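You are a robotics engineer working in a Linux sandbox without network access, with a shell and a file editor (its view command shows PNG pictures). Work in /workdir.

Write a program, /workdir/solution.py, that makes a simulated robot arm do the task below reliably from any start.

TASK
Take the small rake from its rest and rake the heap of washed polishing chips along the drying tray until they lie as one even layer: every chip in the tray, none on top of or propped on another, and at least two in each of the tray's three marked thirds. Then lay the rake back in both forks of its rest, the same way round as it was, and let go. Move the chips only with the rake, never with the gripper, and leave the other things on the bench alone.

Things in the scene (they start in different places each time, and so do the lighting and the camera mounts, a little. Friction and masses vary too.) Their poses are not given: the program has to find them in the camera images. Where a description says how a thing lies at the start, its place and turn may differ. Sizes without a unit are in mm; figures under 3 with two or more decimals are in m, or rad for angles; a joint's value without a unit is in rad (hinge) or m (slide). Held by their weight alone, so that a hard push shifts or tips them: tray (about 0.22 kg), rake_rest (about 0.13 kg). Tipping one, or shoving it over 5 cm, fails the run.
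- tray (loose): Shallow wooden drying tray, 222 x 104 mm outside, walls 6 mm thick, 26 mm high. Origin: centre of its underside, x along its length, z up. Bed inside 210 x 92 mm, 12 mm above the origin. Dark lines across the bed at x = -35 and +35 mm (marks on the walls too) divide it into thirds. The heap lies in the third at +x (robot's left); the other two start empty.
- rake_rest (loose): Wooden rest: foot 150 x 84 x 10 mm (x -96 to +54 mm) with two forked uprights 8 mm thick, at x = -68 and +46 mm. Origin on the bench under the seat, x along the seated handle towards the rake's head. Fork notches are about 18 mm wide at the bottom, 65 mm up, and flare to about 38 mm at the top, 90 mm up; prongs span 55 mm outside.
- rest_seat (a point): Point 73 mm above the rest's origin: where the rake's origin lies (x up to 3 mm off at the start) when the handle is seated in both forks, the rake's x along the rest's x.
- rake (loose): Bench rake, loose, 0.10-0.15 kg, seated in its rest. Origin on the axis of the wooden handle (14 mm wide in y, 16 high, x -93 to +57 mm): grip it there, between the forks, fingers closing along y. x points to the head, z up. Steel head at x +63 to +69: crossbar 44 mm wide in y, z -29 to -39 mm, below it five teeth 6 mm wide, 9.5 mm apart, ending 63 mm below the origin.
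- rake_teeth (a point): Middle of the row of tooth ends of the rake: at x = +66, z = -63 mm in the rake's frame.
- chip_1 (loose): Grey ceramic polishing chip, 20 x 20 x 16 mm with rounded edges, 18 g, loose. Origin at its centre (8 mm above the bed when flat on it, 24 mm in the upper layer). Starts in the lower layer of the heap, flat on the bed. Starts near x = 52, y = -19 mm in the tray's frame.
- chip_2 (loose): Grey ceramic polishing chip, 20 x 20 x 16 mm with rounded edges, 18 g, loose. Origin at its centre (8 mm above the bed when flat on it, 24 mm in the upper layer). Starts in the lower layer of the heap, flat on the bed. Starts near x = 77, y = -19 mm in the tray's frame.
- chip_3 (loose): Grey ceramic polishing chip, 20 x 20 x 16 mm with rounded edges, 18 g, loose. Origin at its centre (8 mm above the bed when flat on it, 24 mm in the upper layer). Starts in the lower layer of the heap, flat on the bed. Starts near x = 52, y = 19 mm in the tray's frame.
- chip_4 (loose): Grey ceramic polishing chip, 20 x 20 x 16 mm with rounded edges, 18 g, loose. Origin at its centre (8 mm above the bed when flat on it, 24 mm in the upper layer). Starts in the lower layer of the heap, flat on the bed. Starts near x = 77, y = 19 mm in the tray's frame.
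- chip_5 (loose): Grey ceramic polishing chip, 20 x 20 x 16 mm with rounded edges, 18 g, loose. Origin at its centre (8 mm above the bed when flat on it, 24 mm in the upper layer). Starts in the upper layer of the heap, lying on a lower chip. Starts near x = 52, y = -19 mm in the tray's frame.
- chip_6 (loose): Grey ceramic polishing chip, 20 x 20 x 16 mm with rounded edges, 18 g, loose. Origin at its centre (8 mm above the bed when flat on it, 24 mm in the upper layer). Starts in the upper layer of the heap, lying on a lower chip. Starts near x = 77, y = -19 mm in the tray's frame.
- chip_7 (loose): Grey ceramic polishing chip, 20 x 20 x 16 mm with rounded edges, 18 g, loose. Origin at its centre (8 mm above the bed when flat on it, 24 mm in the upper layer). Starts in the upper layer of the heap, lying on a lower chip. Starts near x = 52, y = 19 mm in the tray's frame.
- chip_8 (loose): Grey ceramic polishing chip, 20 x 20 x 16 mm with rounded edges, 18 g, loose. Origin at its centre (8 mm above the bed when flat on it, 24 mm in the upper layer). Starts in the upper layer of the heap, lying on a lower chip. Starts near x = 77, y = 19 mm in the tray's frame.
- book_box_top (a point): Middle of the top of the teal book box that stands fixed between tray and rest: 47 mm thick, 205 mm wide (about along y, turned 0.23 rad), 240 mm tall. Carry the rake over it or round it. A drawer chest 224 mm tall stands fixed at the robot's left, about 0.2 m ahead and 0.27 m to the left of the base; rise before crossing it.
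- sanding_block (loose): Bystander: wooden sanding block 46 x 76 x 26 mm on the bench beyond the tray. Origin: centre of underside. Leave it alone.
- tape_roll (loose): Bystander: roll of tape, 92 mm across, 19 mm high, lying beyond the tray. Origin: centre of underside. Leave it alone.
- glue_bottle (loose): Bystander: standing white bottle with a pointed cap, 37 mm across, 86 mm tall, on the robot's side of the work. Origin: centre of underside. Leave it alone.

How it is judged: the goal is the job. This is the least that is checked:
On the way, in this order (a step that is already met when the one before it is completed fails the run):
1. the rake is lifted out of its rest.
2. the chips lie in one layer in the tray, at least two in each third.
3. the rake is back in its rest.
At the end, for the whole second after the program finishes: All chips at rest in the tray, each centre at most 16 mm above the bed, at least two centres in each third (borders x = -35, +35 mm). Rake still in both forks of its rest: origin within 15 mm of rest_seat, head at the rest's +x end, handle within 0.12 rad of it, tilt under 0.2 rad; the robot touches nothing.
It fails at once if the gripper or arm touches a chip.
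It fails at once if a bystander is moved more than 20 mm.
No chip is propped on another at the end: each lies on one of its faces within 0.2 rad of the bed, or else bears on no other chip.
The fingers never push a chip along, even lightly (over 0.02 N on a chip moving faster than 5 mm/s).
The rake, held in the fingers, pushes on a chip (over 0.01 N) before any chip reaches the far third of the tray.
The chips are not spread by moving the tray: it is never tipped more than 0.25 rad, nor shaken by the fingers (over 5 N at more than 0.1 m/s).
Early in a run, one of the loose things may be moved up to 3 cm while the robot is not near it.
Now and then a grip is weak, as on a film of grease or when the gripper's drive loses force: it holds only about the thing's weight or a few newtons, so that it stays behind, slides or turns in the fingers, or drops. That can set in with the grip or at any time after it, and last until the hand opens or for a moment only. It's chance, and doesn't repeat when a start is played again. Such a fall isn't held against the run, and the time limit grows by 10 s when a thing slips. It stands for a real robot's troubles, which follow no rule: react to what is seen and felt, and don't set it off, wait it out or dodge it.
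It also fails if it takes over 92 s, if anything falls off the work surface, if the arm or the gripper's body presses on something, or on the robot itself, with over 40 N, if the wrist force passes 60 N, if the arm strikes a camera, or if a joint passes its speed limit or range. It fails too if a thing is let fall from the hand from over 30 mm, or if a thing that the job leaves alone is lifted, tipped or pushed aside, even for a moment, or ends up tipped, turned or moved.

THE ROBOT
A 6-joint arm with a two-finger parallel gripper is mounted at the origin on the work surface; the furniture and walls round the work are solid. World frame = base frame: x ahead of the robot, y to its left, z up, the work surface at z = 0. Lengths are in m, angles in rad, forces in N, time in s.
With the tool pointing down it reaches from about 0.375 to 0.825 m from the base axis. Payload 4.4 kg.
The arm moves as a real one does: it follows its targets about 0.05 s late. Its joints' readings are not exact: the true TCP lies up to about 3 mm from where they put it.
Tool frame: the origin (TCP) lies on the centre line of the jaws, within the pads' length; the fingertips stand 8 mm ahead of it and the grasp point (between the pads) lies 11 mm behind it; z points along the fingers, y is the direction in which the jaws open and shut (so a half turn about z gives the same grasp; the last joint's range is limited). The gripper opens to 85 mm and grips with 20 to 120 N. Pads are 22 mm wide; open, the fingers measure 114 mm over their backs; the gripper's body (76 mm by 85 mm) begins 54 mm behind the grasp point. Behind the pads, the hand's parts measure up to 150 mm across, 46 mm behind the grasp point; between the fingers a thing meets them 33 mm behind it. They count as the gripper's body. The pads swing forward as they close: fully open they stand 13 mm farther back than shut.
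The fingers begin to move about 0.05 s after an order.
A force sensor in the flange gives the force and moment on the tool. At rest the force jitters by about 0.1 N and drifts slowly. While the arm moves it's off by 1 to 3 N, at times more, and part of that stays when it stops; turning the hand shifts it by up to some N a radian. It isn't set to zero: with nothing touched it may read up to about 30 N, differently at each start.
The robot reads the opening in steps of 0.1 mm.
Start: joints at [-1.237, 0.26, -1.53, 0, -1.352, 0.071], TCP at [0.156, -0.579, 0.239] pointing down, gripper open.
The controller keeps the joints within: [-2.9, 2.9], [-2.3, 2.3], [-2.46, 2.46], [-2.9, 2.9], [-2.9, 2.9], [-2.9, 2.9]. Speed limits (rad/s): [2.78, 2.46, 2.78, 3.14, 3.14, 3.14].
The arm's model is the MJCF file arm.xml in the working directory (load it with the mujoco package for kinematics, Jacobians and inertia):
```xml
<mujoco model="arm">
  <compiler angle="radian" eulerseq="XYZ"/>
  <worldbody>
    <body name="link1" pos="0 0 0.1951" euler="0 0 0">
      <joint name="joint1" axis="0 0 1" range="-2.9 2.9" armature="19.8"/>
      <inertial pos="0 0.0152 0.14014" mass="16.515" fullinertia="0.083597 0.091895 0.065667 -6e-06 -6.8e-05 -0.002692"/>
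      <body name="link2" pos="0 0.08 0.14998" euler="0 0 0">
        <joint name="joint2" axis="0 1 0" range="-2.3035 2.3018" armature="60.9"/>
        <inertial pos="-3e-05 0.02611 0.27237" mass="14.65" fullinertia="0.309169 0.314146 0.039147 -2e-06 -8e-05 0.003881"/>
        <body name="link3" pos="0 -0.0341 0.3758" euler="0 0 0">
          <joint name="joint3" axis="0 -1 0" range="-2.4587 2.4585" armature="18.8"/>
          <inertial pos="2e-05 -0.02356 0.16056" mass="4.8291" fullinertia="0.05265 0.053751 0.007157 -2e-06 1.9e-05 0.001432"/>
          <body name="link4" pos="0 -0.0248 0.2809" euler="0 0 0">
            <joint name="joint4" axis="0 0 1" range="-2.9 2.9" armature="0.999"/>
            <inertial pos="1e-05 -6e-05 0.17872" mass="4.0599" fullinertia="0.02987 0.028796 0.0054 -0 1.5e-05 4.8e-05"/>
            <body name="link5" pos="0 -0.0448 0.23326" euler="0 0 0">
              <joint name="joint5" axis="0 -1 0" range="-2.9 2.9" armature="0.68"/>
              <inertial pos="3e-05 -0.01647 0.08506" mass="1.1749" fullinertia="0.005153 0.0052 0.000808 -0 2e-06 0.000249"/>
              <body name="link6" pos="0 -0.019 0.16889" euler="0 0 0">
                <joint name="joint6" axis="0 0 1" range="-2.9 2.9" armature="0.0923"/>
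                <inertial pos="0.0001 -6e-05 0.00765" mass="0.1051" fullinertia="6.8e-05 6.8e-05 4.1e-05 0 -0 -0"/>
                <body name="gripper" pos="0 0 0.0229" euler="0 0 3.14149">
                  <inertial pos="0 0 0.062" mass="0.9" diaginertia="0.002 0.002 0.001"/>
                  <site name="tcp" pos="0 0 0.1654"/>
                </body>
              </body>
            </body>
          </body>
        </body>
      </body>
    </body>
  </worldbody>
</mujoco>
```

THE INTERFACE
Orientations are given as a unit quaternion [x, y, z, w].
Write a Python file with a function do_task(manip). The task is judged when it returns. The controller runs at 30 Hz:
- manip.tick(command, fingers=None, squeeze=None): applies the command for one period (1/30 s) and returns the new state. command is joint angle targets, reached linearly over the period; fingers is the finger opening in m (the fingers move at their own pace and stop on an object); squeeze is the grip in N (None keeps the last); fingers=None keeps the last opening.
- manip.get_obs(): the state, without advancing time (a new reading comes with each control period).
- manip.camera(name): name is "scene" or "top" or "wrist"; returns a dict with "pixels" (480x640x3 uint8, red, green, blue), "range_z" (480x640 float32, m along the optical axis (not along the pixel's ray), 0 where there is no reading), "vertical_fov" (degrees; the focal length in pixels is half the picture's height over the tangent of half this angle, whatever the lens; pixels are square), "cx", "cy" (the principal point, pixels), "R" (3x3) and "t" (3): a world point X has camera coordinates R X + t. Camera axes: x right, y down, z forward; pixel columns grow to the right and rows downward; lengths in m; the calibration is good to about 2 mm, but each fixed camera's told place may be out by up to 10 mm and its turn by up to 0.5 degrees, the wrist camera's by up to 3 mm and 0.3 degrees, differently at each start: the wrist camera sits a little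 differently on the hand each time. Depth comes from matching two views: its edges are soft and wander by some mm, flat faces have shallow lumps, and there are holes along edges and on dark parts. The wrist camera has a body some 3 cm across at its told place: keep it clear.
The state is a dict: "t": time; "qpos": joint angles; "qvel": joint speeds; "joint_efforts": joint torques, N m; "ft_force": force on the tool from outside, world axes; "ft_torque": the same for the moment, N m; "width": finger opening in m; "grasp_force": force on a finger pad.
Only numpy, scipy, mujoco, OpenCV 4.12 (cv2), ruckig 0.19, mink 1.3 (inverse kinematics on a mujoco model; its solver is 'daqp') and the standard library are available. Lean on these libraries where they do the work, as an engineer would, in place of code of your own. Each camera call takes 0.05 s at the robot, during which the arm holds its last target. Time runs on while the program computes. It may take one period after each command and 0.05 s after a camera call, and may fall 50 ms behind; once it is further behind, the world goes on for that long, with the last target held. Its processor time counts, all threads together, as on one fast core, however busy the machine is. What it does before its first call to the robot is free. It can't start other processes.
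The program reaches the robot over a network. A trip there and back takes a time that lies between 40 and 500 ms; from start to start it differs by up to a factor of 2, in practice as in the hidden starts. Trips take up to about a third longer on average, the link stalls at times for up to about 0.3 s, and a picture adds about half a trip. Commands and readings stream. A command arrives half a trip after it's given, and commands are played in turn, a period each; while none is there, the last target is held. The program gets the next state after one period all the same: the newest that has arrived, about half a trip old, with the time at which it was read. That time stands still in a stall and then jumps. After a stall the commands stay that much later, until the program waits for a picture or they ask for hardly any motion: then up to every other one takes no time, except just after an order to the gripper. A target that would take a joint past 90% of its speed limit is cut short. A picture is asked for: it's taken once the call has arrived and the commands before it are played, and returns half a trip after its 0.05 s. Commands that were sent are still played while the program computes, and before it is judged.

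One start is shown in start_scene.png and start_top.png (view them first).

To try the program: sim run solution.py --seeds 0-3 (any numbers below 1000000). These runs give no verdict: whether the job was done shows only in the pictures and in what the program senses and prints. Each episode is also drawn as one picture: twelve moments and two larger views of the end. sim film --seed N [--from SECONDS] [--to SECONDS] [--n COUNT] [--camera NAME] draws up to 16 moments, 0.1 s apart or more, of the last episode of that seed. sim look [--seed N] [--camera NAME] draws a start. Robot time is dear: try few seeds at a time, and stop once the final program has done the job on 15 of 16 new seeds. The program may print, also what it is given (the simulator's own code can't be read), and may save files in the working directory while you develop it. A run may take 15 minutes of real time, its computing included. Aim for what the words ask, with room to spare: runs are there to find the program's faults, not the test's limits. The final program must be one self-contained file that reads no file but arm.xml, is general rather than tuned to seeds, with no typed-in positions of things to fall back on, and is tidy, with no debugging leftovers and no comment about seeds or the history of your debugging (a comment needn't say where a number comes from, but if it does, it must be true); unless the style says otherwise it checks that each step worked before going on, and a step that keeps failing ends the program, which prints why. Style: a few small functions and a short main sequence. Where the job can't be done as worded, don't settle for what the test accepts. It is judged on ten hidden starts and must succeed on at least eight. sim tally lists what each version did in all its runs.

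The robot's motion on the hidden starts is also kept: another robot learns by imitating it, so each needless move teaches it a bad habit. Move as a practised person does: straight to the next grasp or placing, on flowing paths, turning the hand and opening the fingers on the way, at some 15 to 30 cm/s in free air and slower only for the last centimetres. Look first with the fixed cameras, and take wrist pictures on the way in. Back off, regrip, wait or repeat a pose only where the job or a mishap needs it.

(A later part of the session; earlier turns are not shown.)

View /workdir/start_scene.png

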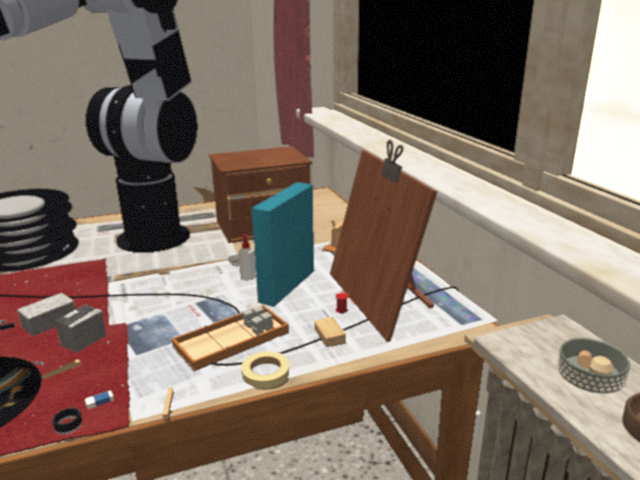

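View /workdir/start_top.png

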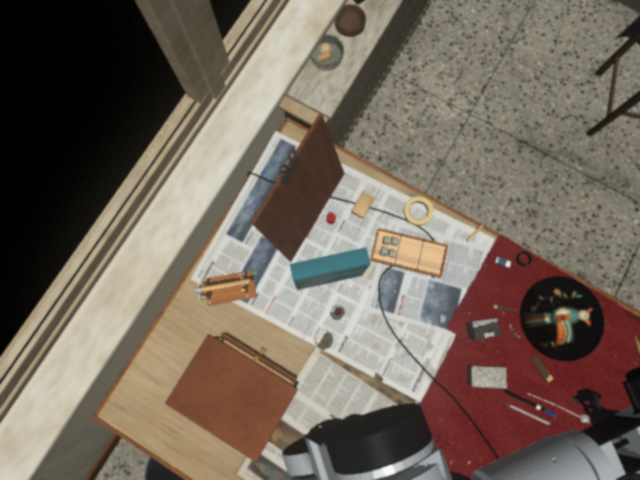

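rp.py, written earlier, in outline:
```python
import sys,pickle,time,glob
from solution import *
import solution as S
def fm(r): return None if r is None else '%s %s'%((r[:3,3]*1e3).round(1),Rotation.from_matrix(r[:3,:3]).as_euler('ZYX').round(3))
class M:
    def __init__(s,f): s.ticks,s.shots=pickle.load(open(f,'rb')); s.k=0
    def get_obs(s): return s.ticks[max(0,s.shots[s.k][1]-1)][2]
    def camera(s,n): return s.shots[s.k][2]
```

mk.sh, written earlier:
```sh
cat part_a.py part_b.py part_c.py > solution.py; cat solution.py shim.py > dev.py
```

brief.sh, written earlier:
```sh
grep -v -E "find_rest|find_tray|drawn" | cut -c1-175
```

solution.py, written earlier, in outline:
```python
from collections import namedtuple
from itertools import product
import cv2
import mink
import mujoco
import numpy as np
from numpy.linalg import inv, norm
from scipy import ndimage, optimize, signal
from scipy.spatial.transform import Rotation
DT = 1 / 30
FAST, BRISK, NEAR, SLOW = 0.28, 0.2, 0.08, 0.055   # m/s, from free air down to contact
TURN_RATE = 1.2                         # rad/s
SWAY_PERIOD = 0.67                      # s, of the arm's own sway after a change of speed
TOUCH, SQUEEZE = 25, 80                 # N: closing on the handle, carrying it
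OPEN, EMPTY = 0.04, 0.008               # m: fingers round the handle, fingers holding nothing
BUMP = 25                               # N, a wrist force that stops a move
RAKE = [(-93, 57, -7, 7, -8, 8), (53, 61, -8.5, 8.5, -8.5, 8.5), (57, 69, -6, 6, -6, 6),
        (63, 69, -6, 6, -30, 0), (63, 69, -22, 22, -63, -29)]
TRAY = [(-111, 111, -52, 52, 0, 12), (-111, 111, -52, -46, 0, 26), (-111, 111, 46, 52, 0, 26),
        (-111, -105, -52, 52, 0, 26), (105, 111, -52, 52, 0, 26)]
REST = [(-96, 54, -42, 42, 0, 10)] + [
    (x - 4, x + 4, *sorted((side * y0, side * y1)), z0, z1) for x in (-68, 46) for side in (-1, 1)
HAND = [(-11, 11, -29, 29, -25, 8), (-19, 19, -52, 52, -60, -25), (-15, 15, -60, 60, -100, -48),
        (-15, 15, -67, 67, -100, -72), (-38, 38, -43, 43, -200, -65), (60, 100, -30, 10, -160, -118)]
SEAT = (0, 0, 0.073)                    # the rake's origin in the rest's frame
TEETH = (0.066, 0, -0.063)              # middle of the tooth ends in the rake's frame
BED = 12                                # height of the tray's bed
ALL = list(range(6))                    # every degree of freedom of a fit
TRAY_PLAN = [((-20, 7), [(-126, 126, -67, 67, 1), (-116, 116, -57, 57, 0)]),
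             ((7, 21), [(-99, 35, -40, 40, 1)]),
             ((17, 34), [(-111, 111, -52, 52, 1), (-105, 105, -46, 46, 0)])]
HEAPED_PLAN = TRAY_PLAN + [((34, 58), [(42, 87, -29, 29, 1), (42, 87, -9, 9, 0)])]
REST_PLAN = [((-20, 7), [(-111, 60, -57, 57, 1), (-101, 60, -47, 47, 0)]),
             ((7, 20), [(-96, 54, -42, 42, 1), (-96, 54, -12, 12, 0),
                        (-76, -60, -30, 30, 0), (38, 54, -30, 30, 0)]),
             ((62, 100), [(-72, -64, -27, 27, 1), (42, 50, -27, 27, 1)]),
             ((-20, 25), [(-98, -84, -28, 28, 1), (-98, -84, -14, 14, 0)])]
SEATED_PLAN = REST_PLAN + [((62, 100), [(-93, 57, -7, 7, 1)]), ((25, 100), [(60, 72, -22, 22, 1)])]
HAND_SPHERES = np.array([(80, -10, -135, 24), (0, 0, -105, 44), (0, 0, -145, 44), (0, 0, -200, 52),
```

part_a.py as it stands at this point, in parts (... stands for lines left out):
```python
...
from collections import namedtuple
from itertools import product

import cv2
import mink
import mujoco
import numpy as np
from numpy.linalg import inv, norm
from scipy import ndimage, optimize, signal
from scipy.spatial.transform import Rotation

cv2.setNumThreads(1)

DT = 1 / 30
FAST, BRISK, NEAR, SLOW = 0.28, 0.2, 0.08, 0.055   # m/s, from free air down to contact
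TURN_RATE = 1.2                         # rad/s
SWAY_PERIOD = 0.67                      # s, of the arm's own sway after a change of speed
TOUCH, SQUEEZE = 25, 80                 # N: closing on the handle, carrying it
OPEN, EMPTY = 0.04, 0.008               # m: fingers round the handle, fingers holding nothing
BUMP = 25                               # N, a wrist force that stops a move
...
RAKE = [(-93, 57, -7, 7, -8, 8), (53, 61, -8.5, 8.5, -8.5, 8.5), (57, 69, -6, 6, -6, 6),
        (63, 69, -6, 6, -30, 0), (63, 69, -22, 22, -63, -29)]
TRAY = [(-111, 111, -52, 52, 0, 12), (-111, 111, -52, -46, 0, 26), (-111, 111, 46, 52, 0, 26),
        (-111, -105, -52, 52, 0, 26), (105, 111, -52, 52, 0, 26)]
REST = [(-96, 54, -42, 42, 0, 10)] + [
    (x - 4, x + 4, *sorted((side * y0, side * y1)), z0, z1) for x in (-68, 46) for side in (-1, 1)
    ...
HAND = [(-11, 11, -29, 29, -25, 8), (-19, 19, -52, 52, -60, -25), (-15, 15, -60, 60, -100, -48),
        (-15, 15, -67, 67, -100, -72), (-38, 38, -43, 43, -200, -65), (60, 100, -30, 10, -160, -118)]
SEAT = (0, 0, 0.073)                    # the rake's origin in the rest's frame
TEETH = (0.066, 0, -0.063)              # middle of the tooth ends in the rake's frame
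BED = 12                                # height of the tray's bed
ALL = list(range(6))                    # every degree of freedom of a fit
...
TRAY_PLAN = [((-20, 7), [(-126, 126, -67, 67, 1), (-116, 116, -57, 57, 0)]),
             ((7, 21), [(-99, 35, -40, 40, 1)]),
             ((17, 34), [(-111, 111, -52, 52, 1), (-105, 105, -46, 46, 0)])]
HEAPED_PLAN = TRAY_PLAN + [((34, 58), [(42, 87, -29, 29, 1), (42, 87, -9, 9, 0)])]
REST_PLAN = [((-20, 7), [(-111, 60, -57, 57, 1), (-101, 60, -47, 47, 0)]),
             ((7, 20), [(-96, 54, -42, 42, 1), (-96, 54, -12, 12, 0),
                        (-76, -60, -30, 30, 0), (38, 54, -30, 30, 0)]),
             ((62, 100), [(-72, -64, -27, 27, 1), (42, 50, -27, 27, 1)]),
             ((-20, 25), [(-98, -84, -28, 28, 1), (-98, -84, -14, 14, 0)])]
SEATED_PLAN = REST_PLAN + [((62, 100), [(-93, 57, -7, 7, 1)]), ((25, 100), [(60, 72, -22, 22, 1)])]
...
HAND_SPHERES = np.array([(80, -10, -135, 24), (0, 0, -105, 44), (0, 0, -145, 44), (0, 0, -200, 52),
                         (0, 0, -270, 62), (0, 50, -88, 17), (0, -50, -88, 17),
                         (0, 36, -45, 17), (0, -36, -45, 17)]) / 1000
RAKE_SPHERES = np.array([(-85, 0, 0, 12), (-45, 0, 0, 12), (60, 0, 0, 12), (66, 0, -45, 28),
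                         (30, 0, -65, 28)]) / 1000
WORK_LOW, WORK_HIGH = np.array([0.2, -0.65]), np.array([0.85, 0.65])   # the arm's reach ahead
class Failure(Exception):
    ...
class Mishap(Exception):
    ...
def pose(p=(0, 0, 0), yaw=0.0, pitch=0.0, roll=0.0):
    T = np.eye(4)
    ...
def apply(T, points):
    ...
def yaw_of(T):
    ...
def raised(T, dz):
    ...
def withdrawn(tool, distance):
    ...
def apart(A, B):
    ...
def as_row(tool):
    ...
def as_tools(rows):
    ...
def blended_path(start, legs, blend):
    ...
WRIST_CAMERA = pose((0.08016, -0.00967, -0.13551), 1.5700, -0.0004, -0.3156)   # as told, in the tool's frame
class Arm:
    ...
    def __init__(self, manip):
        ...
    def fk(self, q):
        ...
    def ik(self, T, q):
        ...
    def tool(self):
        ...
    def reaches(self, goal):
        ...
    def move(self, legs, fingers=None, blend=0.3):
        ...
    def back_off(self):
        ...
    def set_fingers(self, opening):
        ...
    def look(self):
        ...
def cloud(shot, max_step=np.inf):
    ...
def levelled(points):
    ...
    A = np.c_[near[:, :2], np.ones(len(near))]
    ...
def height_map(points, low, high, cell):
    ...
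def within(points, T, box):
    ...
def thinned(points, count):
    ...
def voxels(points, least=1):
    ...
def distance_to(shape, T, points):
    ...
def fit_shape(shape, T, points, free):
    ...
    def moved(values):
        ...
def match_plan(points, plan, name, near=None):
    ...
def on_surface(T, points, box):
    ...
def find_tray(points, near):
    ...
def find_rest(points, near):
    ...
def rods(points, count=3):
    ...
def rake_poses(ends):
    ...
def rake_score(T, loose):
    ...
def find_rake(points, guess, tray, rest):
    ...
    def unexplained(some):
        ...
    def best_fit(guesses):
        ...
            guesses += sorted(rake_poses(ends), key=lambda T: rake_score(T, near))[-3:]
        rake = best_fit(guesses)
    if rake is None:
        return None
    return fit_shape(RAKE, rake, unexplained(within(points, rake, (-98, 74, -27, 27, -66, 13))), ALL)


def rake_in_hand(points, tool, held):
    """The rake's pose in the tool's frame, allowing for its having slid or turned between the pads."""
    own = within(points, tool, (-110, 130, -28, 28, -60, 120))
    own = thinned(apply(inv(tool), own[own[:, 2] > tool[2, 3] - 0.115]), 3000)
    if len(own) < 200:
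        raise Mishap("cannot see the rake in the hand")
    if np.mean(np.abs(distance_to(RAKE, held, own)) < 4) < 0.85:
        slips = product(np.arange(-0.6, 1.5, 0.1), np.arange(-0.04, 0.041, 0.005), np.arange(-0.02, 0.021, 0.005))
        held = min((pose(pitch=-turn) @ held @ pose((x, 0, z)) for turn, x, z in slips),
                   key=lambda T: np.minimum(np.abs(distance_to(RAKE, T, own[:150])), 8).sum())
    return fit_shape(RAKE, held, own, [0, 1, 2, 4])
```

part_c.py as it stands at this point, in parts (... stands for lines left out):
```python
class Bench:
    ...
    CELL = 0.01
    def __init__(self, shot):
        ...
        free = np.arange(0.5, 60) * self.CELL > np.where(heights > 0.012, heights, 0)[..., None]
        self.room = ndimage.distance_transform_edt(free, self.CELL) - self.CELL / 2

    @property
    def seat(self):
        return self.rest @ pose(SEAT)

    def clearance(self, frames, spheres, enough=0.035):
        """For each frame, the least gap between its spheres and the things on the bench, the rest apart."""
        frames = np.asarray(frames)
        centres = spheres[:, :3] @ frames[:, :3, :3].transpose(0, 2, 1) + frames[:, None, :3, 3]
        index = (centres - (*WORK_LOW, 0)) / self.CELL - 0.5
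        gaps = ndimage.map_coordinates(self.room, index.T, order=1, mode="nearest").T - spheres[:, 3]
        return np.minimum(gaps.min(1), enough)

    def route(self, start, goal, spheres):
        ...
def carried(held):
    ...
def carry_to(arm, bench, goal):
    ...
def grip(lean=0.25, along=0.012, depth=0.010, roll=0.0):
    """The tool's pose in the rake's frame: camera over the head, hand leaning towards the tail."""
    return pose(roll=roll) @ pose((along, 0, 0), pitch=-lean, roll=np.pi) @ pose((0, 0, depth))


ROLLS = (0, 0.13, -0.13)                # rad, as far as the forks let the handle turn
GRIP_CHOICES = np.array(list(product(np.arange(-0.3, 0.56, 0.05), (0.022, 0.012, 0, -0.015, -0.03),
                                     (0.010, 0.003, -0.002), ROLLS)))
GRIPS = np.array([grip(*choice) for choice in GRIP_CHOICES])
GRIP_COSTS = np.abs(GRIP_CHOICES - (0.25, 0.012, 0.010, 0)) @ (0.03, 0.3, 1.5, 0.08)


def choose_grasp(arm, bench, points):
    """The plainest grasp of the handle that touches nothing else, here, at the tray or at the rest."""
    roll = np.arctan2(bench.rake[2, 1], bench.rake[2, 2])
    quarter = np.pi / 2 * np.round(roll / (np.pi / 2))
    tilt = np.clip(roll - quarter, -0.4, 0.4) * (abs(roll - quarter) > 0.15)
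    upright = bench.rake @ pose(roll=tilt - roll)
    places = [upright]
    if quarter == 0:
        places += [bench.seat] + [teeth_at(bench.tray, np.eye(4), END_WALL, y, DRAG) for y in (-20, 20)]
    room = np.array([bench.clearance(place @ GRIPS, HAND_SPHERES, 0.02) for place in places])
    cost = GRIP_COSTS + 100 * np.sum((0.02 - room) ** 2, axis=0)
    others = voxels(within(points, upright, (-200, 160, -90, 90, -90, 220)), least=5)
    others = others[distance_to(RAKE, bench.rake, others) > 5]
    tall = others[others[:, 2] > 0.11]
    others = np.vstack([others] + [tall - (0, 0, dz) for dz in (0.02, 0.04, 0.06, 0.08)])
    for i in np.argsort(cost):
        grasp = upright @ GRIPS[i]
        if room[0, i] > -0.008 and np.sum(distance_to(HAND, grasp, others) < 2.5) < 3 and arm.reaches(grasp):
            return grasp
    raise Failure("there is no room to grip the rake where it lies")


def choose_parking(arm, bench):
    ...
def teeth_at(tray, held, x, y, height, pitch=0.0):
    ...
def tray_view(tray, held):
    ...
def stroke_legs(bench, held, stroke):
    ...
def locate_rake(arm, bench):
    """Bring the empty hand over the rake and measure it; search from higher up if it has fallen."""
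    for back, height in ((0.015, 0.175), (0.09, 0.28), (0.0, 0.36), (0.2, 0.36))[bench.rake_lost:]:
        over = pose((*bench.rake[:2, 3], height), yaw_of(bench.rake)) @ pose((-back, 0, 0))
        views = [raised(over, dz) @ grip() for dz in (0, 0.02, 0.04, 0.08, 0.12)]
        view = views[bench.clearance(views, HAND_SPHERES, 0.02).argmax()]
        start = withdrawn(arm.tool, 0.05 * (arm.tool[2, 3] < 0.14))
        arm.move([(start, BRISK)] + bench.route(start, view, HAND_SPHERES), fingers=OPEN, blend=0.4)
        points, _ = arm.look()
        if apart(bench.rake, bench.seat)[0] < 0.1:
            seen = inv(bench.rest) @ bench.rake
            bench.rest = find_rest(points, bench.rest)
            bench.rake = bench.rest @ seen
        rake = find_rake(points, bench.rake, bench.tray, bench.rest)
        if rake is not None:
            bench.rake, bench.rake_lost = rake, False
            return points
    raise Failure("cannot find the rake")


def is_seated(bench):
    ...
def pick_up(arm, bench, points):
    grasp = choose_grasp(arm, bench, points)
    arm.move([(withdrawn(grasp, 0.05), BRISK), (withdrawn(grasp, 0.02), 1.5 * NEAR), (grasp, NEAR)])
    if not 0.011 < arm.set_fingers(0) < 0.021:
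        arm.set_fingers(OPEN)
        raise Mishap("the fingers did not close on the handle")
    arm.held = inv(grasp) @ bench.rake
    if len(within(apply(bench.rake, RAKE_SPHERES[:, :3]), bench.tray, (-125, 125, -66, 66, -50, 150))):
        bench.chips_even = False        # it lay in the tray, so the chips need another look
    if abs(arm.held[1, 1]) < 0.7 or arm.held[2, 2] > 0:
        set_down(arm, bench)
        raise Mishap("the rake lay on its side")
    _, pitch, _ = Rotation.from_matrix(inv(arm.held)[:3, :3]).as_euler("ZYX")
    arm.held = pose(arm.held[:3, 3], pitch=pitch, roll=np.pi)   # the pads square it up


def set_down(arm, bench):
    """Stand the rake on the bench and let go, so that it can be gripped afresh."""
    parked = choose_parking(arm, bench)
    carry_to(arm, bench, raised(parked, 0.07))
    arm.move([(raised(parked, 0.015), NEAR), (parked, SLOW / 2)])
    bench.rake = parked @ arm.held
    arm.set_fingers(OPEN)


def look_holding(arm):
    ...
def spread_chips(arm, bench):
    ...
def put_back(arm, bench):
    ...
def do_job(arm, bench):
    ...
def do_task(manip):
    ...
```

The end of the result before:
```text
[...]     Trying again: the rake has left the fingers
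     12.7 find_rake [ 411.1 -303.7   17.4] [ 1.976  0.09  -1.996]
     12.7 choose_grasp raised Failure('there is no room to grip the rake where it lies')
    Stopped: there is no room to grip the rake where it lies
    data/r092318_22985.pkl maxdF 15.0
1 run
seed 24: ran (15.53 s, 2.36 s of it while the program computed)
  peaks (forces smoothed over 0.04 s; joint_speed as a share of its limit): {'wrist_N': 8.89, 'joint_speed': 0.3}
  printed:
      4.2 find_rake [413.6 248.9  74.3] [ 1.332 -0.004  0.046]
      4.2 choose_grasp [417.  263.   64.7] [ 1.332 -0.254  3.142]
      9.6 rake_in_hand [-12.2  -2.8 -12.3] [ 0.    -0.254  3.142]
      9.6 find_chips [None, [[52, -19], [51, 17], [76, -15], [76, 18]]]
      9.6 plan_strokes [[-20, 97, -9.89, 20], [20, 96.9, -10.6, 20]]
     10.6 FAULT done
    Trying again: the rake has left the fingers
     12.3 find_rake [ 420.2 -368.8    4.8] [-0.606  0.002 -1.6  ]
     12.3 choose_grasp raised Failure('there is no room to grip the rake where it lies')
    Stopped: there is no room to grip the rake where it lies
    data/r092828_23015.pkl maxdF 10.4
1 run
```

```bash
cd /workdir; cat > t9.py <<'E'
import sys,pickle,cv2,numpy as np
ims=[pickle.load(open(f,'rb'))[1][-1][2]['pixels'][:,:,::-1] for f in sys.argv[1:]]
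cv2.imwrite('pics/w.png',np.vstack([np.hstack(ims[:2]),np.hstack(ims[2:])]))
E
python t9.py data/*_22918.pkl data/*_22948.pkl data/*_22985.pkl data/*_23015.pkl
```

View /workdir/pics/w.png

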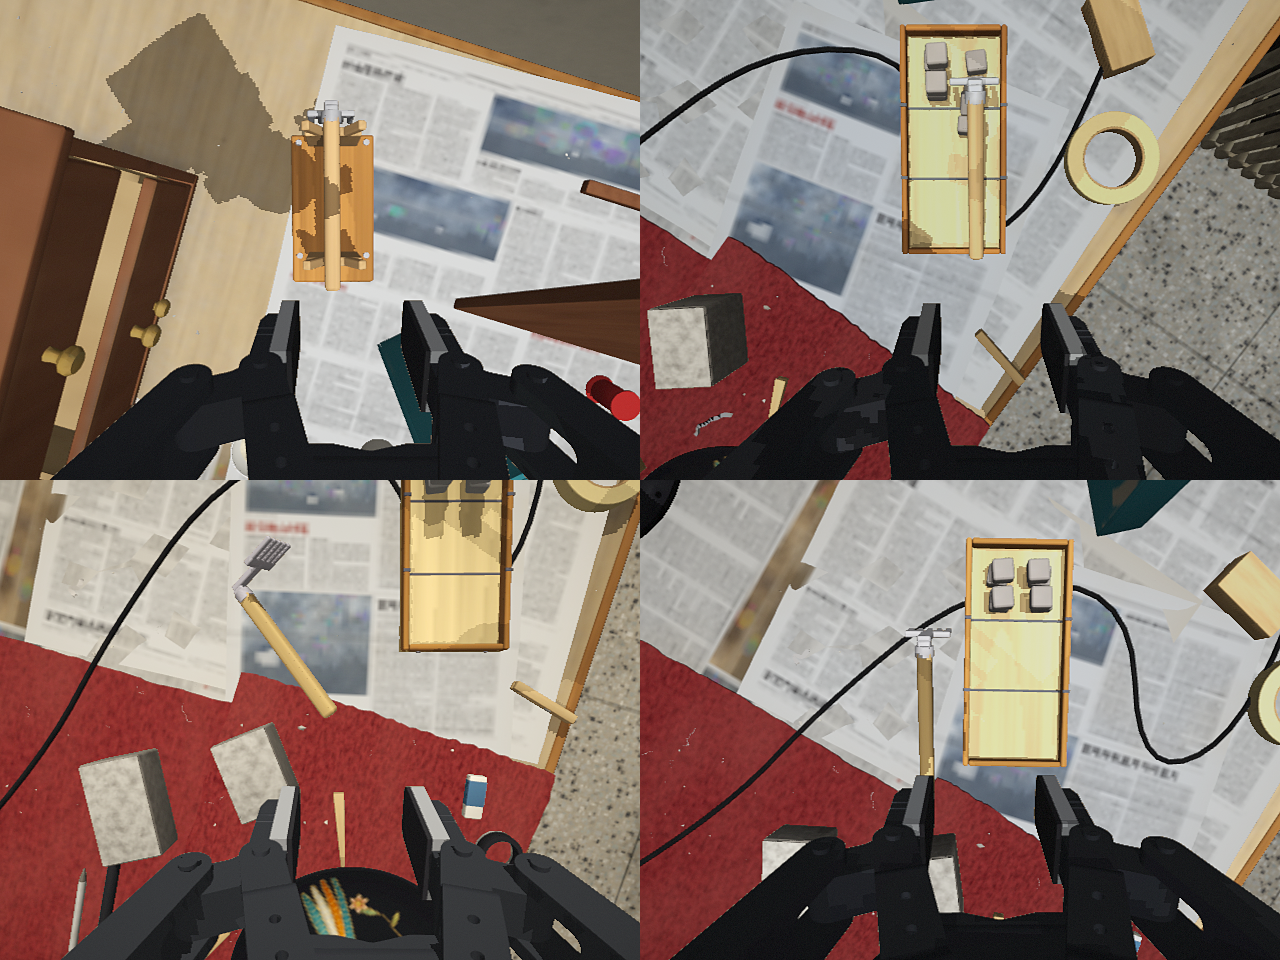

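```bash
cd /workdir; python - <<'E'
s=open('part_a.py').read()
old=s[s.index("def rods("):s.index("def rake_in_hand")]
s=s.replace(old,'''def slender(points, centre):
    """The points round a place that stand out, narrowly, from whatever lies under them."""
    low, high, cell = centre[:2, 3] - 0.25, centre[:2, 3] + 0.25, 0.004
    points = points[np.all((points[:, :2] > low) & (points[:, :2] < high), axis=1)]
    ground = ndimage.grey_opening(np.nan_to_num(height_map(points, low, high + cell, cell)), 8)
    under = ground[tuple(((points[:, :2] - low) / cell).astype(int).T)]
    return points[(points[:, 2] > under + 0.005) & (under < 0.05) & (points[:, 2] < 0.125)]


def rods(points, count=4):
    """The ends of the most rod-like straight runs of points."""
    rng = np.random.default_rng(0)
    while count and len(points) > 100:
        count -= 1
        a, b = points[rng.integers(len(points), size=(2, 5000))]
        pairs = np.flatnonzero(np.abs(norm(b - a, axis=1) - 0.07) < 0.035)[:300]
        if not len(pairs):
            return
        way = (b - a)[pairs] / norm((b - a)[pairs], axis=1, keepdims=True)
        span = distance.cdist((a + b)[pairs] / 2, points)
        along = way @ points.T - np.sum(way * (a + b)[pairs] / 2, axis=1, keepdims=True)
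        off = np.where(span < 0.12, np.sqrt(np.abs(span ** 2 - along ** 2)), 1)
        best = off[np.argmax(np.sum(off < 0.008, axis=1) - np.sum((off > 0.012) & (off < 0.02), axis=1))]
        run = points[best < 0.01]
        middle = run.mean(0)
        axis = np.linalg.svd(run - middle, full_matrices=False)[2][0]
        yield middle + np.outer(np.percentile((run - middle) @ axis, (1, 99)), axis)
        points = points[best > 0.012]


def rake_poses(ends):
    """The ways a rake could lie with the top of its handle along a rod."""
    for tail, head in (ends, ends[::-1]):
        x, y, z = head - tail
        for end, along in ((tail, 0.091), (head, -0.067)):
            T = pose(end, np.arctan2(y, x), -np.arctan2(z, np.hypot(x, y)))
            yield from (T @ pose((along, 0, -0.006), roll=roll) for roll in np.arange(-3, 3.1, 0.3))


def rake_score(T, loose):
    """Points on the rake at pose T, less those crowding its handle; both handle and head must show."""
    gap = np.abs(distance_to(RAKE, T, loose))
    x, _, z = apply(inv(T), loose).T
    handle = np.sum((gap < 3.5) & (x < 0.05)) - np.sum((gap > 3.5) & (gap < 10) & (x < 0.05) & (z > -0.012)) / 2
    head = np.sum((gap < 3.5) & (z < -0.012))
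    return min(handle, 20 * head) + 3 * min(head, handle / 3)


def find_rake(points, guess, tray, rest):
    """The rake's pose, as guessed or however it has fallen; None if it is not in the picture."""
    def unexplained(some):
        return some[(distance_to(TRAY, tray, some) > 3) & (distance_to(REST, rest, some) > 3)]

    def best_fit(guesses, least):
        fits = [fit_shape(RAKE, T, loose, ALL) for T in guesses]
        scores = [rake_score(T, loose) for T in fits]
        return fits[np.argmax(scores)] if max(scores, default=0) > least else None

    points = slender(points, guess)
    loose = unexplained(voxels(points, least=2))
    rake = best_fit([guess], 330)
    if rake is None or apart(rake, guess)[1] > 0.2:
        guesses = []
        for ends in rods(loose):
            near = loose[norm(loose - ends.mean(0), axis=1) < 0.13]
            guesses += sorted(rake_poses(ends), key=lambda T: rake_score(T, near))[-2:]
        rake = best_fit(guesses, 230)
    if rake is None:
        return None
    return fit_shape(RAKE, rake, unexplained(within(points, rake, (-98, 74, -27, 27, -66, 13))), ALL)


''')
s=s.replace("from scipy.spatial.transform","from scipy.spatial.distance import cdist\nfrom scipy.spatial.transform").replace("distance.cdist","cdist")
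open('part_a.py','w').write(s)
E
sh mk.sh; cat > t10.py <<'E'
from rp import *
import solution as S
ims=[]
of=S.fit_shape
def ff(sh,T0,p,fr):
    r=of(sh,T0,p,fr)
    if sh is RAKE: print(int(rake_score(r,p)),end=' ')
    return r
S.fit_shape=ff
for f in sys.argv[1:]:
    m=M(f);A=Arm(m);B=Bench(m.camera('top'));m.k=1
    P,tool=A.look();B.rest=find_rest(P,B.rest);find_rake(P,B.seat,B.tray,B.rest);print('seated')
    m.k=2;P,tool=A.look()
    if tool[1,3]<0: B.tray=find_tray(P,B.tray)
    m.k=len(m.shots)-1;A.q=m.ticks[-1][0];P,tool=A.look()
    guess=tool@inv(grip())@pose((.09,0,-.1))
    B.rake=T(find_rake,P,guess,B.tray,B.rest);print(fm(B.rake))
    try: g=T(choose_grasp,A,B,P);print(fm(g),fm(inv(g)@B.rake))
    except Exception as e: print(repr(e))
    c=m.shots[-1][2];im=c['pixels'][:,:,::-1].copy();fo=240/np.tan(np.radians(c['vertical_fov'])/2)
    def dr(X,col):
        X=X@c['R'].T+c['t'];im[(X[:,1]/X[:,2]*fo+c['cy']).astype(int).clip(0,479),(X[:,0]/X[:,2]*fo+c['cx']).astype(int).clip(0,639)]=col
    L=voxels(slender(P,guess),2);dr(L,(255,0,0))
    if B.rake is not None: dr(P[distance_to(RAKE,B.rake,P)<1.5],(0,255,0))
    ims.append(im)
cv2.imwrite('pics/w.png',np.vstack([np.hstack(ims[:2]),np.hstack(ims[2:])]))
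E
python t10.py data/*_22918.pkl data/*_22948.pkl data/*_22985.pkl data/*_23015.pkl
```

View /workdir/pics/w.png

```text
425 5245 seated
0 375 375 468 464 0 0 264 264 3163    [find_rake 1091 ms] [252.9 243.3  81.1] [-2.094  0.003  1.857]
Failure('there is no room to grip the rake where it lies')
533 5160 seated
0 518 513 161 161 232 344 178 178 2981    [find_rake 1072 ms] [ 616.2 -234.8   65.1] [ 1.688 -0.356  0.369]
   [choose_grasp 45 ms] [ 610.8 -218.1   62. ] [ 1.556 -0.633 -2.709] [-11.5   0.  -13.5] [-0.    -0.3    3.142]
543 5593 seated
0 840 840 0 0 332 341 142 130 4440    [find_rake 928 ms] [ 411.1 -303.7   17.4] [ 1.976  0.089 -1.996]
Failure('there is no room to grip the rake where it lies')
451 5328 seated
0 350 350 0 245 325 304 261 264 1449    [find_rake 1308 ms] [ 357.7 -274.    38.7] [-1.555  0.281  1.235]
   [choose_grasp 60 ms] [ 354.6 -285.5   25.9] [-1.474  0.044  2.819] [-11.6   0.  -13. ] [ 0.    -0.25  -1.571]
```

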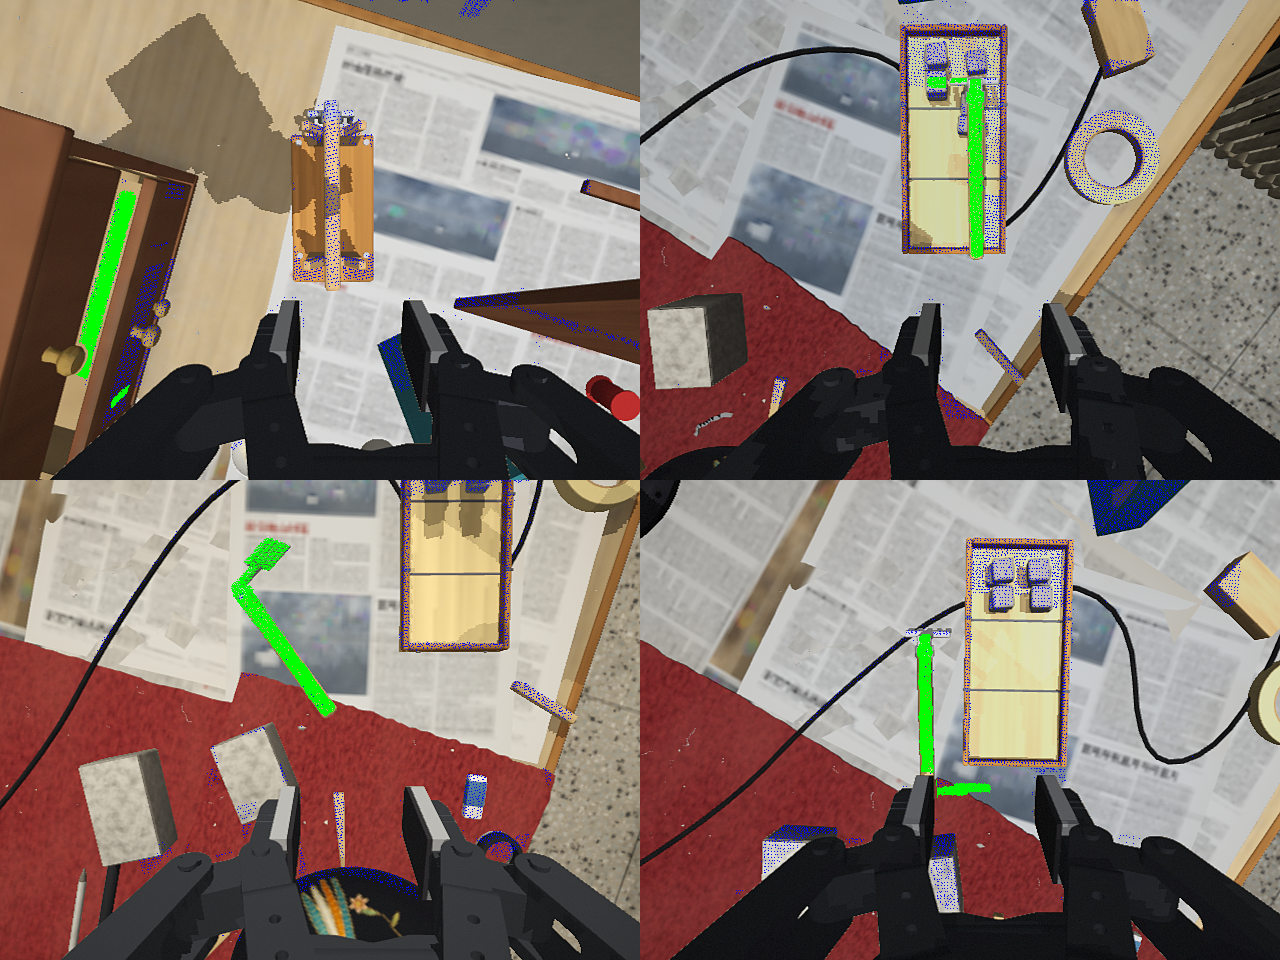

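```bash
cd /workdir; python - <<'E'
s=open('part_a.py').read()
old=s[s.index("def slender("):s.index("def rods(")]
s=s.replace(old,"")
old=s[s.index("def rake_score("):s.index("def rake_in_hand")]
s=s.replace(old,'''class Clutter:
    """The slender things round a place in a wrist picture, among which the rake is sought."""
    CELL = 0.003
    BONES = np.array([(x, y, 0) for x in range(-90, 69, 3) for y in (-3, 3)] + [(66, 0, z) for z in range(-30, 0, 2)]
                     + list(product([66], range(-18, 19, 3), range(-60, -30, 4)))) / 1000

    def __init__(self, points, place, bench):
        self.low, self.floor = place[:2, 3] - 0.25, bench.rest[2, 3]
        points = points[np.all(np.abs(points[:, :2] - place[:2, 3]) < 0.25, axis=1)]
        heights = height_map(points, self.low, self.low + 0.5, self.CELL)
        self.top = np.where(np.isnan(heights), 1, ndimage.maximum_filter(np.nan_to_num(heights), 2))
        ground = ndimage.grey_opening(np.nan_to_num(heights, nan=self.floor), 11)
        points = points[(points[:, 2] > self.at(ground, points) + 0.005) & (points[:, 2] < 0.125)]
        points = points[bench.room_at(np.c_[points[:, :2], np.full(len(points), 0.14)]) > 0.015]
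        self.points = points[(distance_to(TRAY, bench.tray, points) > 3) & (distance_to(REST, bench.rest, points) > 3)]
        self.sparse = voxels(self.points, least=2)

    def at(self, grid, points):
        return grid[tuple(np.clip((points[:, :2] - self.low) / self.CELL, 0, len(grid) - 1).astype(int).T)]

    def score(self, T):
        """Points on a rake at pose T, less those crowding its handle and its parts where nothing is."""
        near = self.sparse[norm(self.sparse - T[:3, 3], axis=1) < 0.105]
        gap = np.abs(distance_to(RAKE, T, near))
        x, _, z = apply(inv(T), near).T
        handle = np.sum((gap < 3) & (x < 0.05)) - np.sum((gap > 4) & (gap < 10) & (x < 0.05) & (z > -0.012)) / 2
        head = np.sum((gap < 3) & (x >= 0.05))
        bones = apply(T, self.BONES)
        missing = np.sum((self.at(self.top, bones) < bones[:, 2] - 0.004) | (bones[:, 2] < self.floor - 0.004))
        return min(handle, 10 * head) + 2 * min(head, handle / 3) - 4 * missing


def find_rake(points, bench):
    """The rake's pose, where expected or however it has fallen; None if it is not in the picture."""
    def best_fit(guesses, least):
        fits = guesses + [fit_shape(RAKE, T, clutter.sparse, ALL) for T in guesses]
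        return max((T for T in fits if clutter.score(T) > least), key=clutter.score, default=None)

    clutter = Clutter(points, bench.rake, bench)
    rake = best_fit([bench.rake], 330)
    if rake is None or apart(rake, bench.rake)[1] > 0.2:
        rake = best_fit([T for ends in rods(clutter.sparse)
                         for T in sorted(rake_poses(ends), key=clutter.score)[-3:]], 230)
    if rake is None:
        return None
    return fit_shape(RAKE, rake, clutter.points[distance_to(RAKE, rake, clutter.points) < 3], ALL)


''')
s=s.replace("np.arange(-3, 3.1, 0.3))","np.arange(-3, 3.1, 0.2))")
open('part_a.py','w').write(s)
s=open('part_c.py').read()
s=s.replace("""        index = (centres - (*WORK_LOW, 0)) / self.CELL - 0.5
        gaps = ndimage.map_coordinates(self.room, index.T, order=1, mode="nearest").T - spheres[:, 3]
        return np.minimum(gaps.min(1), enough)
""","""        return np.minimum((self.room_at(centres) - spheres[:, 3]).min(1), enough)
""")
s=s.replace("""    def clearance(""","""    def room_at(self, points):
        index = (points - (*WORK_LOW, 0)) / self.CELL - 0.5
        return ndimage.map_coordinates(self.room, index.T, order=1, mode="nearest").T

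    def clearance(""")
s=s.replace("find_rake(points, bench.rake, bench.tray, bench.rest)","find_rake(points, bench)")
s=s.replace("* (abs(roll - quarter) > 0.15)","* (abs(roll - quarter) > 0.15 and bench.rake[2, 3] > 0.035)")
open('part_c.py','w').write(s)
s=open('t10.py').read()
s=s.replace("print(int(rake_score(r,p)),end=' ')","print(int(CL.score(T0)),int(CL.score(r)),end=', ')").replace("S.fit_shape=ff","""S.fit_shape=ff
oi=Clutter.__init__
def ii(s,*a):
    global CL;CL=s;oi(s,*a)
Clutter.__init__=ii""").replace("find_rake(P,B.seat,B.tray,B.rest)","B.rake=B.seat;T(find_rake,P,B)").replace("B.rake=T(find_rake,P,guess,B.tray,B.rest)","B.rake=guess;B.rake=T(find_rake,P,B)").replace("voxels(slender(P,guess),2)","CL.sparse")
open('t10.py','w').write(s)
E
sh mk.sh;python t10.py data/*_22918.pkl data/*_22948.pkl data/*_22985.pkl data/*_23015.pkl
```

View /workdir/pics/w.png

```text
499 526, 526 525,    [find_rake 171 ms] seated
-316 -316, 431 453, 439 453, 449 453, 66 -350, 69 -330, 74 -225, 453 453,    [find_rake 575 ms] [467.4 296.4  75.2] [ 1.364 -0.001  0.029]
   [choose_grasp 61 ms] [470.3 310.6  65.6] [ 1.364 -0.251  3.142] [-11.6  -0.  -13. ] [ 0.    -0.25  -3.113]
614 630, 630 634,    [find_rake 178 ms] seated
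-816 -816, 402 396, 411 463, 429 429, 59 78, 127 94, 136 94, 0 0, 8 8, 10 -7, 52 61, 113 152, 137 161, 463 465,    [find_rake 1461 ms] [ 616.6 -234.8   65.2] [ 1.69  -0.356  0.175]
   [choose_grasp 57 ms] [ 612.9 -217.8   61.6] [ 1.625 -0.651 -2.935] [-11.5   0.  -13.5] [ 0.    -0.3   -3.142]
651 650, 651 651,    [find_rake 183 ms] seated
-900 -900, 696 700, 701 700, 705 700, 0 0, 0 0, 0 0, 220 256, 240 266, 241 271, 66 -316, 68 -111, 70 -234, 705 700,    [find_rake 1353 ms] [ 411.1 -303.7   17.4] [ 1.975  0.09  -1.993]
   [choose_grasp 949 ms] [ 411.1 -303.8   19.4] [ 1.975 -0.06   3.142] [0. 0. 2.] [ 0.    -0.15   1.149]
551 552, 552 553,    [find_rake 145 ms] seated
-900 -900, 354 408, 359 408, 395 408, -2 113, 3 76, 8 114, -208 -200, -208 -200, -208 -200, -33 -33, -23 -24, -17 -24, 408 402,    [find_rake 1169 ms] [ 354.5 -250.1   45.2] [ 1.599 -0.283 -0.026]
   [choose_grasp 70 ms] [ 354.1 -233.5   39.9] [ 1.599 -0.533  3.142] [-11.6   0.  -13. ] [ 0.    -0.25   3.116]
```

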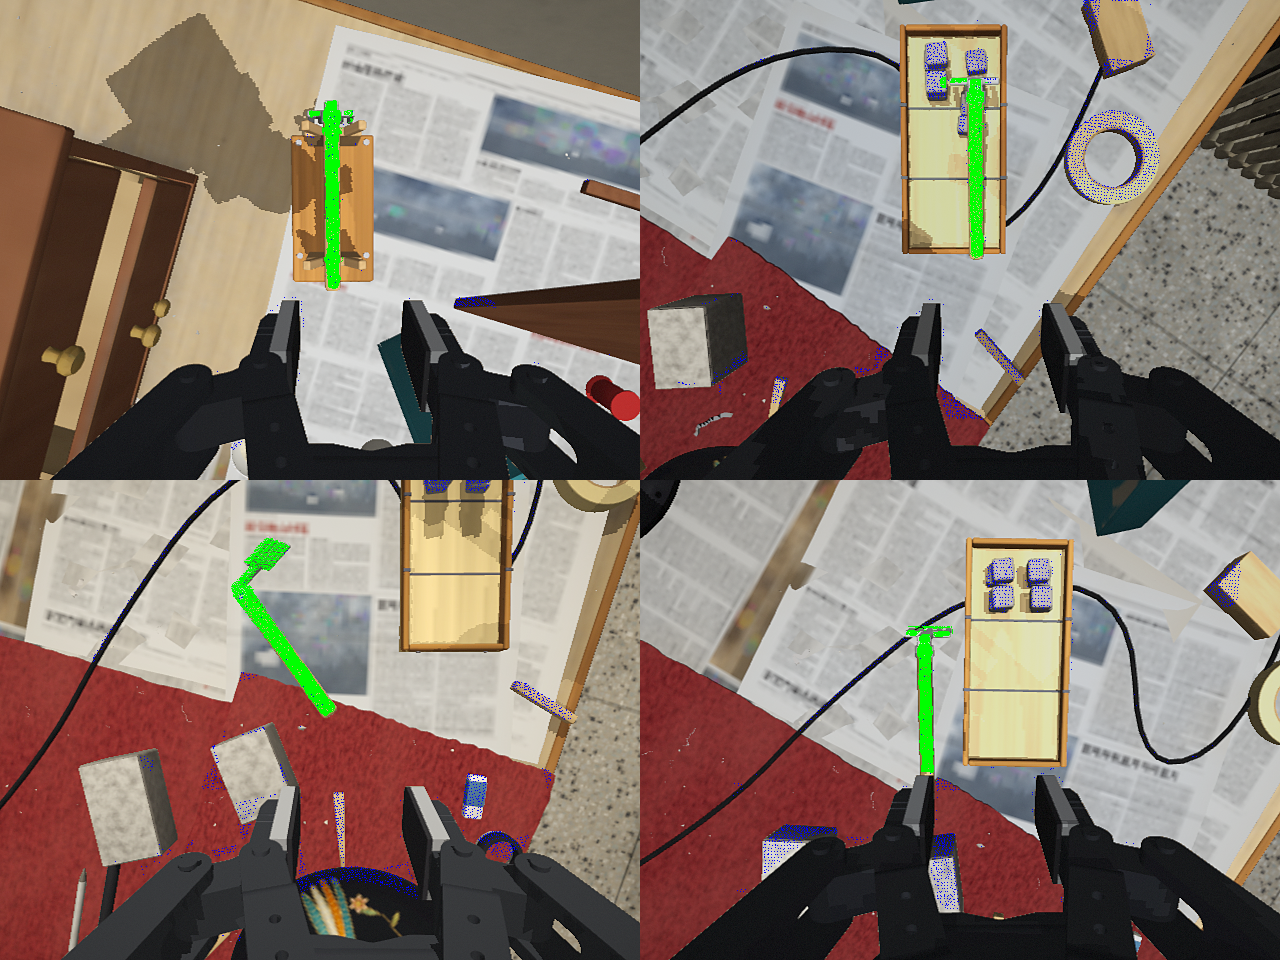

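```bash
cd /workdir; python - <<'E'
s=open('part_a.py').read()
s=s.replace("[-3:]], 230)","[-3:]], 300)")
open('part_a.py','w').write(s)
s=open('part_c.py').read()
s=s.replace("abs(roll - quarter) > 0.15 and","abs(roll - quarter) > 0.25 and").replace("(0.010, 0.003, -0.002), ROLLS","(0.010, 0.003, -0.001, -0.004), ROLLS")
s=s.replace("""    arm.held = inv(grasp) @ bench.rake
""","""    held = inv(grasp) @ bench.rake
    arm.held = held @ pose(roll=off_square(np.arctan2(held[1, 2], held[1, 1])))   # the pads square it up
""")
old=s[s.index("    _, pitch, _ = Rotation"):s.index("def set_down")]
s=s.replace(old,"\n\n")
s=s.replace("""    quarter = np.pi / 2 * np.round(roll / (np.pi / 2))
    tilt = np.clip(roll - quarter, -0.4, 0.4) * (abs(roll - quarter) > 0.25 and bench.rake[2, 3] > 0.035)
""","""    tilt = np.clip(off_square(roll), -0.4, 0.4) * (abs(off_square(roll)) > 0.25 and bench.rake[2, 3] > 0.035)
""").replace("    if quarter == 0:","    if abs(roll) < np.pi / 4:")
s=s.replace("def choose_grasp",'''def off_square(angle):
    return (angle + np.pi / 4) % (np.pi / 2) - np.pi / 4


def choose_grasp''')
s=s.replace("abs(arm.held[1, 1]) < 0.7 or arm.held[2, 2] > 0:","arm.held[1, 1] > -0.7:")
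open('part_c.py','w').write(s)
E
sh mk.sh
cat > flt.sh <<'E'
sed "s/^FAULT=None/FAULT=$2/" dev.py > f$1.py; sim run f$1.py --seeds $1 | sh brief.sh | grep -v -E "find_chips|printed"; rm f$1.py
E
sh flt.sh 22 "(185,0.03,9)"; sh flt.sh 23 "(105,0.0146,3)"; sh flt.sh 24 "(108,0.03,9)"
```

```text
seed 22: ran (42.68 s, 1.9 s of it while the program computed)
  peaks (forces smoothed over 0.04 s; joint_speed as a share of its limit): {'wrist_N': 8.16, 'joint_speed': 0.32}
      4.4 find_rake [451.6 316.1  73.1] [ 1.786 -0.006  0.025]
      4.4 choose_grasp [448.4 330.8  63.6] [ 1.786 -0.306  3.142]
     10.4 rake_in_hand [-12.2   0.6 -13. ] [ 0.    -0.302 -3.142]
     10.4 plan_strokes [[-20, 96.5, -9.35, 20], [20, 97.4, -10.5, 20]]
     13.4 FAULT done
    Trying again: the rake has left the fingers
     15.3 find_rake [ 615.8 -235.1   65.1] [ 1.669 -0.357  0.212]
     15.3 choose_grasp [ 614.1 -217.8   61.4] [ 1.669 -0.657  3.142]
     20.5 rake_in_hand [-12.9   0.5 -13.7] [ 0.    -0.301  3.142]
     20.5 plan_strokes [[-20, 55.1, -27.9, 20], [20, 97.9, -17.5, 20]]
     28.8 rake_in_hand [-12.1   0.3 -13.5] [ 0.    -0.304  3.142]
     28.8 plan_strokes [[-20, 96.2, -7.5, 5]]
     33.9 rake_in_hand [-12.4   0.8 -13.5] [ 0.    -0.301  3.142]
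     33.9 plan_strokes []
     37.1 rake_in_hand [-12.6   0.  -13.6] [ 0.    -0.303  3.142]
     40.8 find_rake [450.  321.4  73.1] [ 1.778 -0.005  0.026]
    Done: the chips lie in one even layer and the rake is in its rest.
    data/r054761_23175.pkl maxdF 9.3
1 run
seed 23: ran (12.67 s, 0.97 s of it while the program computed)
  peaks (forces smoothed over 0.04 s; joint_speed as a share of its limit): {'wrist_N': 9.68, 'joint_speed': 0.29}
      4.5 find_rake [477.1 323.5  76.3] [1.406 0.002 0.032]
      4.5 choose_grasp [479.5 337.8  66.5] [ 1.406 -0.248  3.142]
     10.2 FAULT done
     10.5 rake_in_hand [ 7.9 -4.9 41.1] [-0.    -1.495 -3.142]
     10.5 choose_parking raised Failure('there is nowhere to set the rake down for a new grip')
    Stopped: there is nowhere to set the rake down for a new grip
    data/r092318_23194.pkl maxdF 15.5
1 run
seed 24: ran (38.43 s, 1.86 s of it while the program computed)
  peaks (forces smoothed over 0.04 s; joint_speed as a share of its limit): {'wrist_N': 8.91, 'joint_speed': 0.3}
      4.2 find_rake [413.8 249.   74.3] [ 1.329 -0.003  0.022]
      4.2 choose_grasp [417.2 263.1  64.6] [ 1.329 -0.253  3.142]
      9.5 rake_in_hand [-12.5  -2.8 -12.4] [ 0.    -0.251 -3.142]
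      9.5 plan_strokes [[-20, 97.2, -10.2, 20], [20, 96.7, -10.7, 20]]
     10.5 FAULT done
    Trying again: the rake has left the fingers
     12.3 find_rake [ 355.2 -251.1   45.1] [ 1.623 -0.283 -0.019]
     12.3 choose_grasp [ 354.4 -234.5   39.9] [ 1.623 -0.533  3.142]
     17.0 rake_in_hand [-14.4  -2.5 -13.5] [-0.    -0.249  3.142]
     17.0 plan_strokes [[-20, 97.3, -10.4, 20], [20, 96.7, -10.6, 20]]
     25.4 rake_in_hand [-14.4  -2.6 -13.5] [-0.    -0.249  3.142]
     25.4 plan_strokes [[20, 95.8, -3.5, 5]]
     30.1 rake_in_hand [-14.2  -2.6 -13.5] [-0.    -0.25   3.142]
     30.1 plan_strokes []
     33.0 rake_in_hand [-14.2  -2.6 -13.5] [-0.    -0.25   3.142]
     36.6 find_rake [409.1 250.8  74.3] [ 1.33  -0.004  0.017]
    Done: the chips lie in one even layer and the rake is in its rest.
    data/r092828_23242.pkl maxdF 11.5
1 run
```

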